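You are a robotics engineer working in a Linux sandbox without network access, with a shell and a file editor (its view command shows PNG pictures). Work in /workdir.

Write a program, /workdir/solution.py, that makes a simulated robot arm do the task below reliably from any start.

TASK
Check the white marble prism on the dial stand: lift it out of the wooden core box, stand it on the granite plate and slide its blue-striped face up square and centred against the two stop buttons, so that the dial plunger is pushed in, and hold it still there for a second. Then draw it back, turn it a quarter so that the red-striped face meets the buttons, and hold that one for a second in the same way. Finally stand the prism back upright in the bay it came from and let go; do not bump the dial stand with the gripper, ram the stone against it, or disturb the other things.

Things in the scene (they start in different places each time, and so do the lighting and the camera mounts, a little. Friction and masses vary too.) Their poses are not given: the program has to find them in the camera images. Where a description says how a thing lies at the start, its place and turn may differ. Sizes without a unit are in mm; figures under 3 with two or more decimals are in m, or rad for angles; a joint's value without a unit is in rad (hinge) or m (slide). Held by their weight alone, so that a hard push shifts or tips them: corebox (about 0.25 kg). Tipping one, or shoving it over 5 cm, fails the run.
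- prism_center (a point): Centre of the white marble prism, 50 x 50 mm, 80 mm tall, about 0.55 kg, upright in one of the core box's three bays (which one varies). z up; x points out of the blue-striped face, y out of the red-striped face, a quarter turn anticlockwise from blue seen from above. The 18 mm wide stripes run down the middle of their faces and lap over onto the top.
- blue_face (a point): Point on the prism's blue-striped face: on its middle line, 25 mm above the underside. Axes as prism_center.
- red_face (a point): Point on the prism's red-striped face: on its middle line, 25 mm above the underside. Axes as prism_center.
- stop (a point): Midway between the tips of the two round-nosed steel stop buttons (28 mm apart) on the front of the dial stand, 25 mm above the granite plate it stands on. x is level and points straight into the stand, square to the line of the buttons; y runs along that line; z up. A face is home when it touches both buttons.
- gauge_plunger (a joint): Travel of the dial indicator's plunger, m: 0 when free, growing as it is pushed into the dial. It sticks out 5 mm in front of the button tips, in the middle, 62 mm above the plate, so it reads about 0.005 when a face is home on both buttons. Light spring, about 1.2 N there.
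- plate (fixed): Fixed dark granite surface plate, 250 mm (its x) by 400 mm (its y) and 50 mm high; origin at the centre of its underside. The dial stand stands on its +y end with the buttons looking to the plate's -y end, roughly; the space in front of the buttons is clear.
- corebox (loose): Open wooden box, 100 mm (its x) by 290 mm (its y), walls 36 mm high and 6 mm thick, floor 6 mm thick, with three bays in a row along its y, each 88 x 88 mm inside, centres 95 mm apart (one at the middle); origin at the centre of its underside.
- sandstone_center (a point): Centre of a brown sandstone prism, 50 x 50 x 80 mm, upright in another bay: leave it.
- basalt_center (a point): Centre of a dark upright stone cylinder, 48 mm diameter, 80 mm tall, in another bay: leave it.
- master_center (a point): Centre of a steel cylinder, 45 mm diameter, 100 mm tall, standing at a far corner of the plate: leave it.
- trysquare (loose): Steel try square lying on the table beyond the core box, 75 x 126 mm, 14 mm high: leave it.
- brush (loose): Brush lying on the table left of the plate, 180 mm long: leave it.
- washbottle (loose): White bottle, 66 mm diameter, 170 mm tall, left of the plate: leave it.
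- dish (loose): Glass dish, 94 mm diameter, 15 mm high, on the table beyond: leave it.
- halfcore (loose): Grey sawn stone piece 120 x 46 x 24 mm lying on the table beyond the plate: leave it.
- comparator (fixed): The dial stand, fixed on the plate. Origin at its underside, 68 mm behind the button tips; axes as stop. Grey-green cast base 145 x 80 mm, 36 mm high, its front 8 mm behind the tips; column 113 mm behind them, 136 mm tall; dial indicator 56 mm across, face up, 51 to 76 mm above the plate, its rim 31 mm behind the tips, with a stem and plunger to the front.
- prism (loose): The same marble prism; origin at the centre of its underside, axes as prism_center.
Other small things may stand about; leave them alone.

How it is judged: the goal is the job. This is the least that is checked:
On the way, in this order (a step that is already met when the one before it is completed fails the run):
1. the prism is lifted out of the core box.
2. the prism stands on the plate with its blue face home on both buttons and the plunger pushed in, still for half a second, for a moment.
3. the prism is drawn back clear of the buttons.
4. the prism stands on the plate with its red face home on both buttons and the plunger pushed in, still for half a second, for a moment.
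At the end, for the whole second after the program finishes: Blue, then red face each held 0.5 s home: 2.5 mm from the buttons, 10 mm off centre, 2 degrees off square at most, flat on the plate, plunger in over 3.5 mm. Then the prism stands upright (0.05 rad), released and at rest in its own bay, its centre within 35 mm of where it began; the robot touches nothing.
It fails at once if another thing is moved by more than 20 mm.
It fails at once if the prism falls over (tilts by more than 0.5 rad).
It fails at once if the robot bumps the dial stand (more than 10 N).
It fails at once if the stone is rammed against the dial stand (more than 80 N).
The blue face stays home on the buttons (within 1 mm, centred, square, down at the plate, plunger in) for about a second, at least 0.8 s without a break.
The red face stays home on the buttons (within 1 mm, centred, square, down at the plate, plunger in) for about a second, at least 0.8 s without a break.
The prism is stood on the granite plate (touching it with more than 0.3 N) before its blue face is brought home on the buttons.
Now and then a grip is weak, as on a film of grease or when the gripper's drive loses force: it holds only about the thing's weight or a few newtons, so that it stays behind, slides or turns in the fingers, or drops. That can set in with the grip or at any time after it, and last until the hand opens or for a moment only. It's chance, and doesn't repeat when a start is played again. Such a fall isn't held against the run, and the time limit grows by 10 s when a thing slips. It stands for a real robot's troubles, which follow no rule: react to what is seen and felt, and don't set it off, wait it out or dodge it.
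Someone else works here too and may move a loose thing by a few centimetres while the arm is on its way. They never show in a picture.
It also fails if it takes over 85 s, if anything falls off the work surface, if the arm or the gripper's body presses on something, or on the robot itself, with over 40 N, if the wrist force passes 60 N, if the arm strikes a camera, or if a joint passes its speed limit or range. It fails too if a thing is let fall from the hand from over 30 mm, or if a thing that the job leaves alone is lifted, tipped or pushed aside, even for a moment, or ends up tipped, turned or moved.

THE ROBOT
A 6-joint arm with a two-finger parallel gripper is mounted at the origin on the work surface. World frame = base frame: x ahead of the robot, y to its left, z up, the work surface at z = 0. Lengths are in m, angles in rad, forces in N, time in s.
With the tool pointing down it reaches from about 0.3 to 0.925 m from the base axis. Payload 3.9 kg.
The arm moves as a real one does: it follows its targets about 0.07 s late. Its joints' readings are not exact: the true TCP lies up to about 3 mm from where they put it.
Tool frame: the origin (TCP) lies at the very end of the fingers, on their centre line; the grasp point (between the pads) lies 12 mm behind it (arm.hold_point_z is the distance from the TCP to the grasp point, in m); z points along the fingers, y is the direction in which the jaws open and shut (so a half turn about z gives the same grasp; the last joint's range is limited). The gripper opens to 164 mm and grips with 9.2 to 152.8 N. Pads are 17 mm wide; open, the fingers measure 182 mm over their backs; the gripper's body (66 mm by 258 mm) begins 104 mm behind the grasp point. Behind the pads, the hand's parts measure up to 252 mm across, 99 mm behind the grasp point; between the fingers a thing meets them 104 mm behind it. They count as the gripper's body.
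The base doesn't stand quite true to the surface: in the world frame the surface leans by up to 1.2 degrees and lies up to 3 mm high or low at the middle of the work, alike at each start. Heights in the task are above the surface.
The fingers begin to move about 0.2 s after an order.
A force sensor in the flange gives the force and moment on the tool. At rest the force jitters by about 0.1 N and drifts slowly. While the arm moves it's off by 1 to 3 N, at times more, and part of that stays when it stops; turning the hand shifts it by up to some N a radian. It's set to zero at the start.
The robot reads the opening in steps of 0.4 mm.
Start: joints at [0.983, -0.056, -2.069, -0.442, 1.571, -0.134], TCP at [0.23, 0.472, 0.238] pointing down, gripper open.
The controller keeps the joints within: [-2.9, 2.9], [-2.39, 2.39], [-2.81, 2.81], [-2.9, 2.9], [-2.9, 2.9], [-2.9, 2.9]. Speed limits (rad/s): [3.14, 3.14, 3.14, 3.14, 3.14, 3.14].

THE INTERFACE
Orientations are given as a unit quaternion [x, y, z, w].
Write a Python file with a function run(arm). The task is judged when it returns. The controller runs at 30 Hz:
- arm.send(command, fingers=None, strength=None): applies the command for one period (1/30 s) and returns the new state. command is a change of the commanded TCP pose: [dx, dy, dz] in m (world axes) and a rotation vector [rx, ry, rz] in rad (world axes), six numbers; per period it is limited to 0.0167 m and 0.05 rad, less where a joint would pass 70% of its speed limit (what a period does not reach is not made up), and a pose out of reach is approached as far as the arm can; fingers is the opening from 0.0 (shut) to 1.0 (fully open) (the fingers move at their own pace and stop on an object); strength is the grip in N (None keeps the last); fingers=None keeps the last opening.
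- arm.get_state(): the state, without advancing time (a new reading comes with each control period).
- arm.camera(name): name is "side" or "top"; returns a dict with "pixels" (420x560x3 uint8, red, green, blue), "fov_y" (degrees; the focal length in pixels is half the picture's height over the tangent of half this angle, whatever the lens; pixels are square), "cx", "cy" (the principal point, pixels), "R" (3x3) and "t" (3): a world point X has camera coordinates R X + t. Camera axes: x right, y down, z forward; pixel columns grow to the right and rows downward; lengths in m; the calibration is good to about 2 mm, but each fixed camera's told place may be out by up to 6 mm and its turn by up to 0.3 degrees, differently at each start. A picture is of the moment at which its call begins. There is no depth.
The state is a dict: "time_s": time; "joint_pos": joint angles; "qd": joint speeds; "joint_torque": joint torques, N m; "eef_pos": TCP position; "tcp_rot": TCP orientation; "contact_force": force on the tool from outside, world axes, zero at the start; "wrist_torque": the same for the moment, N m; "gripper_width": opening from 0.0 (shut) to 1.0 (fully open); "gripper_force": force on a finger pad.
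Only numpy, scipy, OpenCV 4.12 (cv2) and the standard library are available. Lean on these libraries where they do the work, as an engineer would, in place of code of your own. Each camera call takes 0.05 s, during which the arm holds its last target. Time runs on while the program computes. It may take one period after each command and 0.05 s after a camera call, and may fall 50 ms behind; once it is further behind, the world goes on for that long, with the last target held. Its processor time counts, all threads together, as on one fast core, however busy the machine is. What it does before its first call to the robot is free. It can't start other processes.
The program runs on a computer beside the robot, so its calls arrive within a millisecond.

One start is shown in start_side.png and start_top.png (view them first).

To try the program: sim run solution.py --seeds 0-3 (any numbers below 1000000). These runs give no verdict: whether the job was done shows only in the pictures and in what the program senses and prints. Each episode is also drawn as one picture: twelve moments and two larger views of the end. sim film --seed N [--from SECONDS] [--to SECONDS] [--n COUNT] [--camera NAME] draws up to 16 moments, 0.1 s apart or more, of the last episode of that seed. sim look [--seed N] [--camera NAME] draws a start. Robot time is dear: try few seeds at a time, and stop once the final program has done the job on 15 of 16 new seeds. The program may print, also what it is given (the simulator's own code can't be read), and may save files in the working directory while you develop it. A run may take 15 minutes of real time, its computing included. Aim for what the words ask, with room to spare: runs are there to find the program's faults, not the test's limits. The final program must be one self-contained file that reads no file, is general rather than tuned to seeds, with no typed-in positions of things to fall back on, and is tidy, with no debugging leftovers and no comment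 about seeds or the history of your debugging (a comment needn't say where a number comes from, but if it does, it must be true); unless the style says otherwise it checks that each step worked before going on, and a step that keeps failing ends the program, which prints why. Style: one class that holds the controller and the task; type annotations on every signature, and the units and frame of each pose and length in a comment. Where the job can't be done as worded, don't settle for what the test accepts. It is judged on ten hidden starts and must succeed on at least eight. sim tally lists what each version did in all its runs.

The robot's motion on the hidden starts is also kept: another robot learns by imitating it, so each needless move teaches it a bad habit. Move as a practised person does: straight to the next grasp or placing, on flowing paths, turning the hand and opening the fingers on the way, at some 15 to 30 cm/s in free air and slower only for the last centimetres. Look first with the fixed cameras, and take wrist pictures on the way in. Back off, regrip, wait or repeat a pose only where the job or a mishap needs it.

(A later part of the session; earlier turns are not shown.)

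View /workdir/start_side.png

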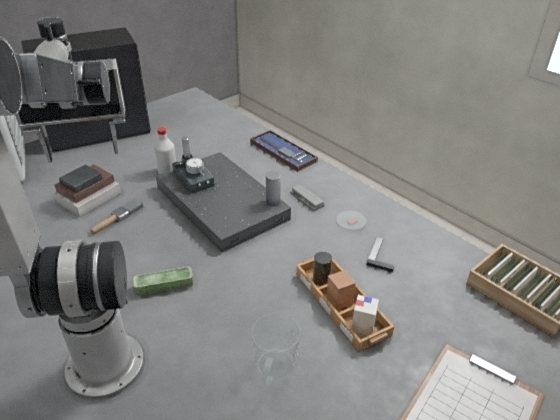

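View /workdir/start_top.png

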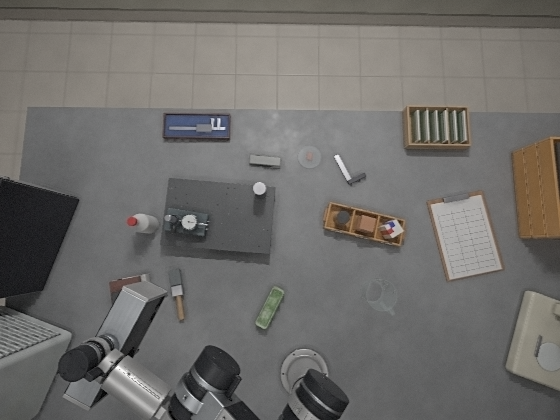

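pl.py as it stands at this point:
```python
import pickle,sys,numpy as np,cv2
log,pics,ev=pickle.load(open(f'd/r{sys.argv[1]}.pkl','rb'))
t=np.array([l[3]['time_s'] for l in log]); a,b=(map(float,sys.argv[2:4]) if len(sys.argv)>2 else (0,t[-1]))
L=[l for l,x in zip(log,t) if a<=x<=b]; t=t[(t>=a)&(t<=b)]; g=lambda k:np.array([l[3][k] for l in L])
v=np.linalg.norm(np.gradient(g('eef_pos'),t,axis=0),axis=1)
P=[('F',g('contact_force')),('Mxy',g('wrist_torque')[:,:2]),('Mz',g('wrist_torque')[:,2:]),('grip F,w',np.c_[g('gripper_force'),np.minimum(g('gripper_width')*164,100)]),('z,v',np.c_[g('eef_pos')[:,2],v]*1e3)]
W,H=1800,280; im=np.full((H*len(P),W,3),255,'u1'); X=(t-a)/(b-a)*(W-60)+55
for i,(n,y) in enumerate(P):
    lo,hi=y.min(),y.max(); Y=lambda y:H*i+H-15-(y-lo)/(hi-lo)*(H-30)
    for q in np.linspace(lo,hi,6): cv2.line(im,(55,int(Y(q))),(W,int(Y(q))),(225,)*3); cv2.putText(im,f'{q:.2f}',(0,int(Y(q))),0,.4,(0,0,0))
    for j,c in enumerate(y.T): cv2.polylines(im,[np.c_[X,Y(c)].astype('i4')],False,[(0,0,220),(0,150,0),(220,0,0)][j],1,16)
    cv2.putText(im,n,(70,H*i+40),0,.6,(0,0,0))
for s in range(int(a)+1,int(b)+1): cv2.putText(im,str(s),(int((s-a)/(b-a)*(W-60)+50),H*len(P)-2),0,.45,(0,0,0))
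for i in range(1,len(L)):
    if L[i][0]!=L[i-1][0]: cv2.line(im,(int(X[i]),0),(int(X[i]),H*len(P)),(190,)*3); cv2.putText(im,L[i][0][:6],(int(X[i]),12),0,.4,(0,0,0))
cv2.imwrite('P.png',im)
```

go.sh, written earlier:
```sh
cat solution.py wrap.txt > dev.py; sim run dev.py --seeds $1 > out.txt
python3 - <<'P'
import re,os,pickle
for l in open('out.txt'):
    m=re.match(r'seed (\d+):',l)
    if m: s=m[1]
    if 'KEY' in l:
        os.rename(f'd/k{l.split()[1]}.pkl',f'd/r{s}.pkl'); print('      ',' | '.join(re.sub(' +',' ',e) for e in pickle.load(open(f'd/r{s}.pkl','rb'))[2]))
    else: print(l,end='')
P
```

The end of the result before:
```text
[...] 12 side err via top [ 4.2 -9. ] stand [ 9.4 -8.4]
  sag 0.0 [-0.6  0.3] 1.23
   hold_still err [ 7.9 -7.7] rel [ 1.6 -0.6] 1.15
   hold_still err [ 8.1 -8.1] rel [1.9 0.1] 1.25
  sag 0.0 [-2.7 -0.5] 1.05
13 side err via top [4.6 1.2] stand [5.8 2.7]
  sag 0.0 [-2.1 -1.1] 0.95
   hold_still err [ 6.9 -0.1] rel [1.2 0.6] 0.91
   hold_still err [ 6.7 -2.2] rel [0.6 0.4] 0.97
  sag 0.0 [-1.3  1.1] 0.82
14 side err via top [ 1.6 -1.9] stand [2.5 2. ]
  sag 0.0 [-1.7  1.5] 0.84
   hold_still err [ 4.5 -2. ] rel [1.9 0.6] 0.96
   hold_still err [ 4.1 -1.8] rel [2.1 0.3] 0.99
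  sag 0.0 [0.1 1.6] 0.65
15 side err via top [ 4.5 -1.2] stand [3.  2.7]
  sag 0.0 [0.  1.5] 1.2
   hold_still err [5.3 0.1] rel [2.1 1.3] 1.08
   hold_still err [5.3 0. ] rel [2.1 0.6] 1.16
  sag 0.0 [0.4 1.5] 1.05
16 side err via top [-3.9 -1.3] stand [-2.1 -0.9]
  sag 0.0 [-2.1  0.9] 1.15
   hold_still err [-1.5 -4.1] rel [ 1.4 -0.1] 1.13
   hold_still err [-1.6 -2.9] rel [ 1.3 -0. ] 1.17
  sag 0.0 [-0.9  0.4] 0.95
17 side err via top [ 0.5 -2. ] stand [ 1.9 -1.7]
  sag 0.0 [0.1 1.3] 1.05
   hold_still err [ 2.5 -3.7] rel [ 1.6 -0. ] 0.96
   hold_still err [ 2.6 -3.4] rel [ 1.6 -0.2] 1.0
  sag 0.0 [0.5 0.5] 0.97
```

```bash
cd /workdir; python3 - <<'E'
s=open('wrap.txt').read()
s=s.replace("""            s=arm.send(*a); p=G['p'];""","""            p=G['p']; F=_FAULT.get(int(abs(pics[0][3]['t'][0])*1e7))
            if F=='moved':
                if not log:
                    d=np.array([.03,-.025,0,0]); p.prism=p.prism+d+.2*YAW; p.seen['box']=p.seen['box']+d+.1*YAW
            elif F:
                n,k,t0,dur=F; T=G.get((n,k))
                if T is not None and T+t0<=len(log)<T+t0+dur: a=(a[0],.052/.164,a[2])
            s=arm.send(*a);""").replace("G['p']=self;","G['p']=self; G[n]=G.get(n,0)+1; G[n,G[n]]=len(log);").replace("pick carry","pick park carry")
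s=s.replace("_run=run\n","_run=run\n_FAULT={int(abs(pickle.load(open(f'd/s{i}.pkl','rb'))[1]['top'][0]['t'][0])*1e7):f for i,f in eval(open('fault.txt').read()).items()}\n")
open('wrap.txt','w').write(s)
E
echo "{18:('carry',1,-0,20),19:('park',1,0,25),20:('carry',1,50,12),21:'moved',22:('carry',2,30,3),23:('slide_home',2,3,30)}" > fault.txt; bash go.sh 18-23; python3 pl.py 13
```

View /workdir/P.png

```text
seed 18: ran (32.66 s, 0.06 s of it while the program computed)
  peaks (forces smoothed over 0.04 s; joint_speed as a share of its limit): {'wrist_N': 16.77, 'joint_speed': 0.42}
  printed:
    6.2 s, blue face: the prism did not come to stand on the plate
    16.7 s, blue face: done
    25.2 s, red face: done
    31.3 s, putting back: done
       0.1 survey  | 3.8 calibrate [ 522.2 -380.1 6. 69. ] d [-2. -5.3 0. 0. ] | 3.8 spot_prism True [ 522.2 -380.2 6. 69.9] d [ 0. -0.1 0. 0.9] | 5.2 pick True w 49.9 F 36.0 | 6.2 carry  | 7.1 search [ 520. -378. 6. 69.8] d [ -1.5 -5.3 -116.1 -0.3] | 7.8 spot_prism True [ 520. -378.1 6. 69.8] d [ 0. -0.1 0. 0. ] | 9.2 pick True w 49.9 F 36.0 | 12.2 carry  | 12.2 spot_sag 0.0 | 13.5 set_down True [515.6 157.7 90.9 85.5] | 13.5 line_up [0. 1. 0. 0.] | 15.1 slide_home True gap -3.5 yaw -0.00 | 15.6 square_up True gap -3.7 yaw -0.74 | 16.7 hold_still True [12.7 -2. ] | 17.9 set_down True [512.1 123.8 90.9 84.7] | 17.9 park True  | 20.3 pick True w 49.9 F 36.0 | 22.4 set_down True [515.5 158.7 90.1 -95.3] | 22.4 line_up [0.4 0.1 0. 0. ] | 23.9 slide_home True gap -2.9 yaw 0.03 | 24.1 square_up True gap -2.9 yaw -0.06 | 25.2 hold_still True [14.2 -0.8] | 28.1 carry  | 28.1 spot_sag 0.0 | 28.1 spot_box [-0.4 -0.4 0. -0.2] | 29.9 set_down True [ 513.1 -386.4 45.8 -108. ] | 31.3 search [ 513. -385.2 6. -17.1] d [-0.1 1.1 0. 0.9]
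seed 19: ran (34.1 s)
  peaks (forces smoothed over 0.04 s; joint_speed as a share of its limit): {'wrist_N': 16.82, 'joint_speed': 0.43}
  printed:
    10.9 s, blue face: done
    the prism slipped as it was drawn back
    27.6 s, red face: done
    32.8 s, putting back: done
       0.1 survey  | 3.0 calibrate [ 535.8 -144.6 6. 90.2] d [-4.7 -8.6 0. 0. ] | 3.0 spot_prism True [ 535.4 -144.8 6. 89.1] d [-0.4 -0.1 0. -1.1] | 4.4 pick True w 49.9 F 36.0 | 6.6 carry  | 6.6 spot_sag 0.0 | 7.8 set_down True [574.3 201.4 90.6 84. ] | 7.8 line_up [ 1. -0.5 0. 0. ] | 9.2 slide_home True gap -3.1 yaw -0.00 | 9.9 square_up True gap -3.4 yaw -0.97 | 10.9 hold_still True [12.8 -0.9] | 12.1 set_down False [570.3 166.1 90.7 83. ] | 12.1 park False  | 15.7 spot_box [ 0. -0.1 0. 0.1] | 15.7 search [575. 219.6 50. 84.2] d [ 4.6 53.5 0. 1.2] | 17.2 spot_prism True [575. 219.6 50. 84.2] d [0. 0. 0. 0.] | 18.6 pick True w 49.9 F 35.9 | 19.6 set_down True [570.5 165.8 90.6 84.2] | 19.6 park True  | 22.0 pick True w 49.9 F 36.0 | 22.0 pick True w 49.9 F 36.0 | 24.2 set_down True [574.8 201. 89.7 -97. ] | 24.2 line_up [0.4 0.7 0. 0. ] | 25.8 slide_home True gap -3.8 yaw 0.02 | 26.5 square_up True gap -4.2 yaw 0.75 | 27.6 hold_still True [11.5 2.1] | 29.7 carry  | 29.7 spot_sag 0.0 | 29.7 spot_box [-0.1 0.4 0. -0.1] | 31.3 set_down True [ 533.8 -144.6 45.6 -100.8] | 32.8 search [ 535.1 -146.4 6. -11.4] d [ 1.2 -1.8 0. -0.6]
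seed 20: stopped at 6.87 s: the force at the wrist passed 60 N (6.87 s)
  peaks (forces smoothed over 0.04 s; joint_speed as a share of its limit): {'wrist_N': 61.37, 'joint_speed': 0.26}
  printed:
       0.1 survey  | 3.2 calibrate [ 463.1 -228.7 6. 73.1] d [-1.4 2.8 0. 0. ] | 3.2 spot_prism True [ 463.1 -228.7 6. 73.3] d [0. 0. 0. 0.3] | 4.6 pick True w 49.9 F 35.9 | 6.5 carry  | 6.5 spot_sag 13.3
seed 21: ran (26.57 s)
  peaks (forces smoothed over 0.04 s; joint_speed as a share of its limit): {'wrist_N': 20.39, 'joint_speed': 0.44}
  printed:
    11.2 s, blue face: done
    19.4 s, red face: done
    25.2 s, putting back: done
       0.1 survey  | 3.5 calibrate [ 564.9 -338.1 6. 172.2] d [-3.9 -5.1 0. 0. ] | 3.5 spot_box [-29.9 25.1 0. -5.8] | 3.5 spot_prism True [ 534.9 -313.1 6. 161. ] d [-30. 25. 0. -11.2] | 4.9 pick True w 49.9 F 36.0 | 7.7 carry  | 7.7 spot_sag 0.0 | 9.0 set_down True [ 564.8 168.6 91. -105.7] | 9.0 line_up [-0.9 -4.3 0. 0. ] | 9.9 slide_home True gap 0.4 yaw -0.00 | 10.0 square_up True gap 0.5 yaw -0.12 | 11.2 hold_still True [14.4 0.4] | 12.3 set_down True [ 554.4 130.3 91. -105.8] | 12.3 park True  | 14.7 pick True w 49.9 F 36.0 | 16.8 set_down True [ 564. 164.4 90.2 -105.8] | 16.8 line_up [-0. -0.3 0. 0. ] | 18.1 slide_home True gap -1.8 yaw -0.00 | 18.3 square_up True gap -1.7 yaw -0.11 | 19.4 hold_still True [14.7 -0.4] | 22.0 carry  | 22.0 spot_sag 0.0 | 22.0 spot_box [-0.1 -0.3 0. -0.2] | 23.8 set_down True [ 541.2 -310.6 45.9 -71.4] | 25.2 search [ 543. -309.5 6. 18.6] d [1.8 1.1 0. 0. ]
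seed 22: ran (26.02 s)
  peaks (forces smoothed over 0.04 s; joint_speed as a share of its limit): {'wrist_N': 13.38, 'joint_speed': 0.42}
  printed:
    11.7 s, blue face: done
    20.1 s, red face: done
    21.7 s, putting back: the prism slipped from the fingers
    Stopped: the prism was lost and is nowhere to be seen standing upright
       0.1 survey  | 3.2 calibrate [ 604.1 -174.3 6. 81.7] d [1.4 1. 0. 0. ] | 3.2 spot_prism True [ 604. -174.4 6. 80.2] d [-0.1 -0.1 0. -1.4] | 4.6 pick True w 49.9 F 36.0 | 7.2 carry  | 7.2 spot_sag 0.0 | 8.6 set_down True [496.9 225.7 90.7 99.3] | 8.6 line_up [-0. -0.9 0. 0. ] | 9.8 slide_home True gap -1.4 yaw -0.01 | 10.6 square_up True gap -1.7 yaw 0.72 | 11.7 hold_still True [12.2 2.9] | 12.8 set_down True [503.4 190.1 90.7 100. ] | 12.8 park True  | 15.2 pick True w 49.9 F 36.0 | 17.3 set_down True [497.6 225. 90.2 -80. ] | 17.3 line_up [ 0.1 -0.1 0. 0. ] | 18.6 slide_home True gap -1.7 yaw 0.01 | 19.0 square_up True gap -1.8 yaw 0.34 | 20.1 hold_still True [11.8 2.4] | 21.7 carry  | 24.7 spot_box [-0.1 0. 0. 0.1]
seed 23: ran (29.37 s)
  peaks (forces smoothed over 0.04 s; joint_speed as a share of its limit): {'wrist_N': 19.58, 'joint_speed': 0.42}
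  printed:
    10.1 s, blue face: done
    18.1 s, red face: the buttons were not felt where they are
    23.0 s, red face: done
    28.0 s, putting back: done
       0.1 survey  | 3.0 calibrate [ 496.8 -145.1 6. 88.2] d [1. 2. 0. 0.] | 3.0 spot_prism True [ 496.4 -145.1 6. 88. ] d [-0.4 -0. 0. -0.3] | 4.3 pick True w 49.9 F 36.0 | 6.4 carry  | 6.4 spot_sag 0.0 | 7.6 set_down True [501.6 180.9 90.6 77.1] | 7.6 line_up [-0.8 -0.9 0. 0. ] | 8.9 slide_home True gap -1.7 yaw -0.00 | 9.0 square_up True gap -1.7 yaw -0.02 | 10.1 hold_still True [15.2 1.1] | 11.2 set_down True [493.2 145.8 90.6 77. ] | 11.2 park True  | 13.6 pick True w 49.9 F 36.0 | 15.8 set_down True [ 501.1 180.2 90.2 -103. ] | 15.8 line_up [-0.3 0. 0. 0. ] | 18.1 slide_home False gap -10.2 yaw 0.01 | 19.1 pick True w 49.9 F 36.0 | 20.0 set_down True [ 500.6 179.9 90.5 -103. ] | 20.0 line_up [-0.2 0.7 0. 0. ] | 21.5 slide_home True gap -2.5 yaw -0.01 | 21.9 square_up True gap -2.6 yaw -0.54 | 23.0 hold_still True [11.3 -1. ] | 25.0 carry  | 25.0 spot_sag 0.0 | 25.0 spot_box [0.9 3.9 0. 0.1] | 26.6 set_down True [ 496.7 -139.8 46.5 -106.7] | 28.0 search [ 496.8 -142.2 6. -15.8] d [ 0.1 -2.4 0. 0.9]
seed 18 drawn, picture: /workdir/pics/film_49_18.png
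seed 19 drawn, picture: /workdir/pics/film_49_19.png
seed 20 drawn, picture: /workdir/pics/film_49_20.png
seed 21 drawn, picture: /workdir/pics/film_49_21.png
seed 22 drawn, picture: /workdir/pics/film_49_22.png
seed 23 drawn, picture: /workdir/pics/film_49_23.png
6 run
```

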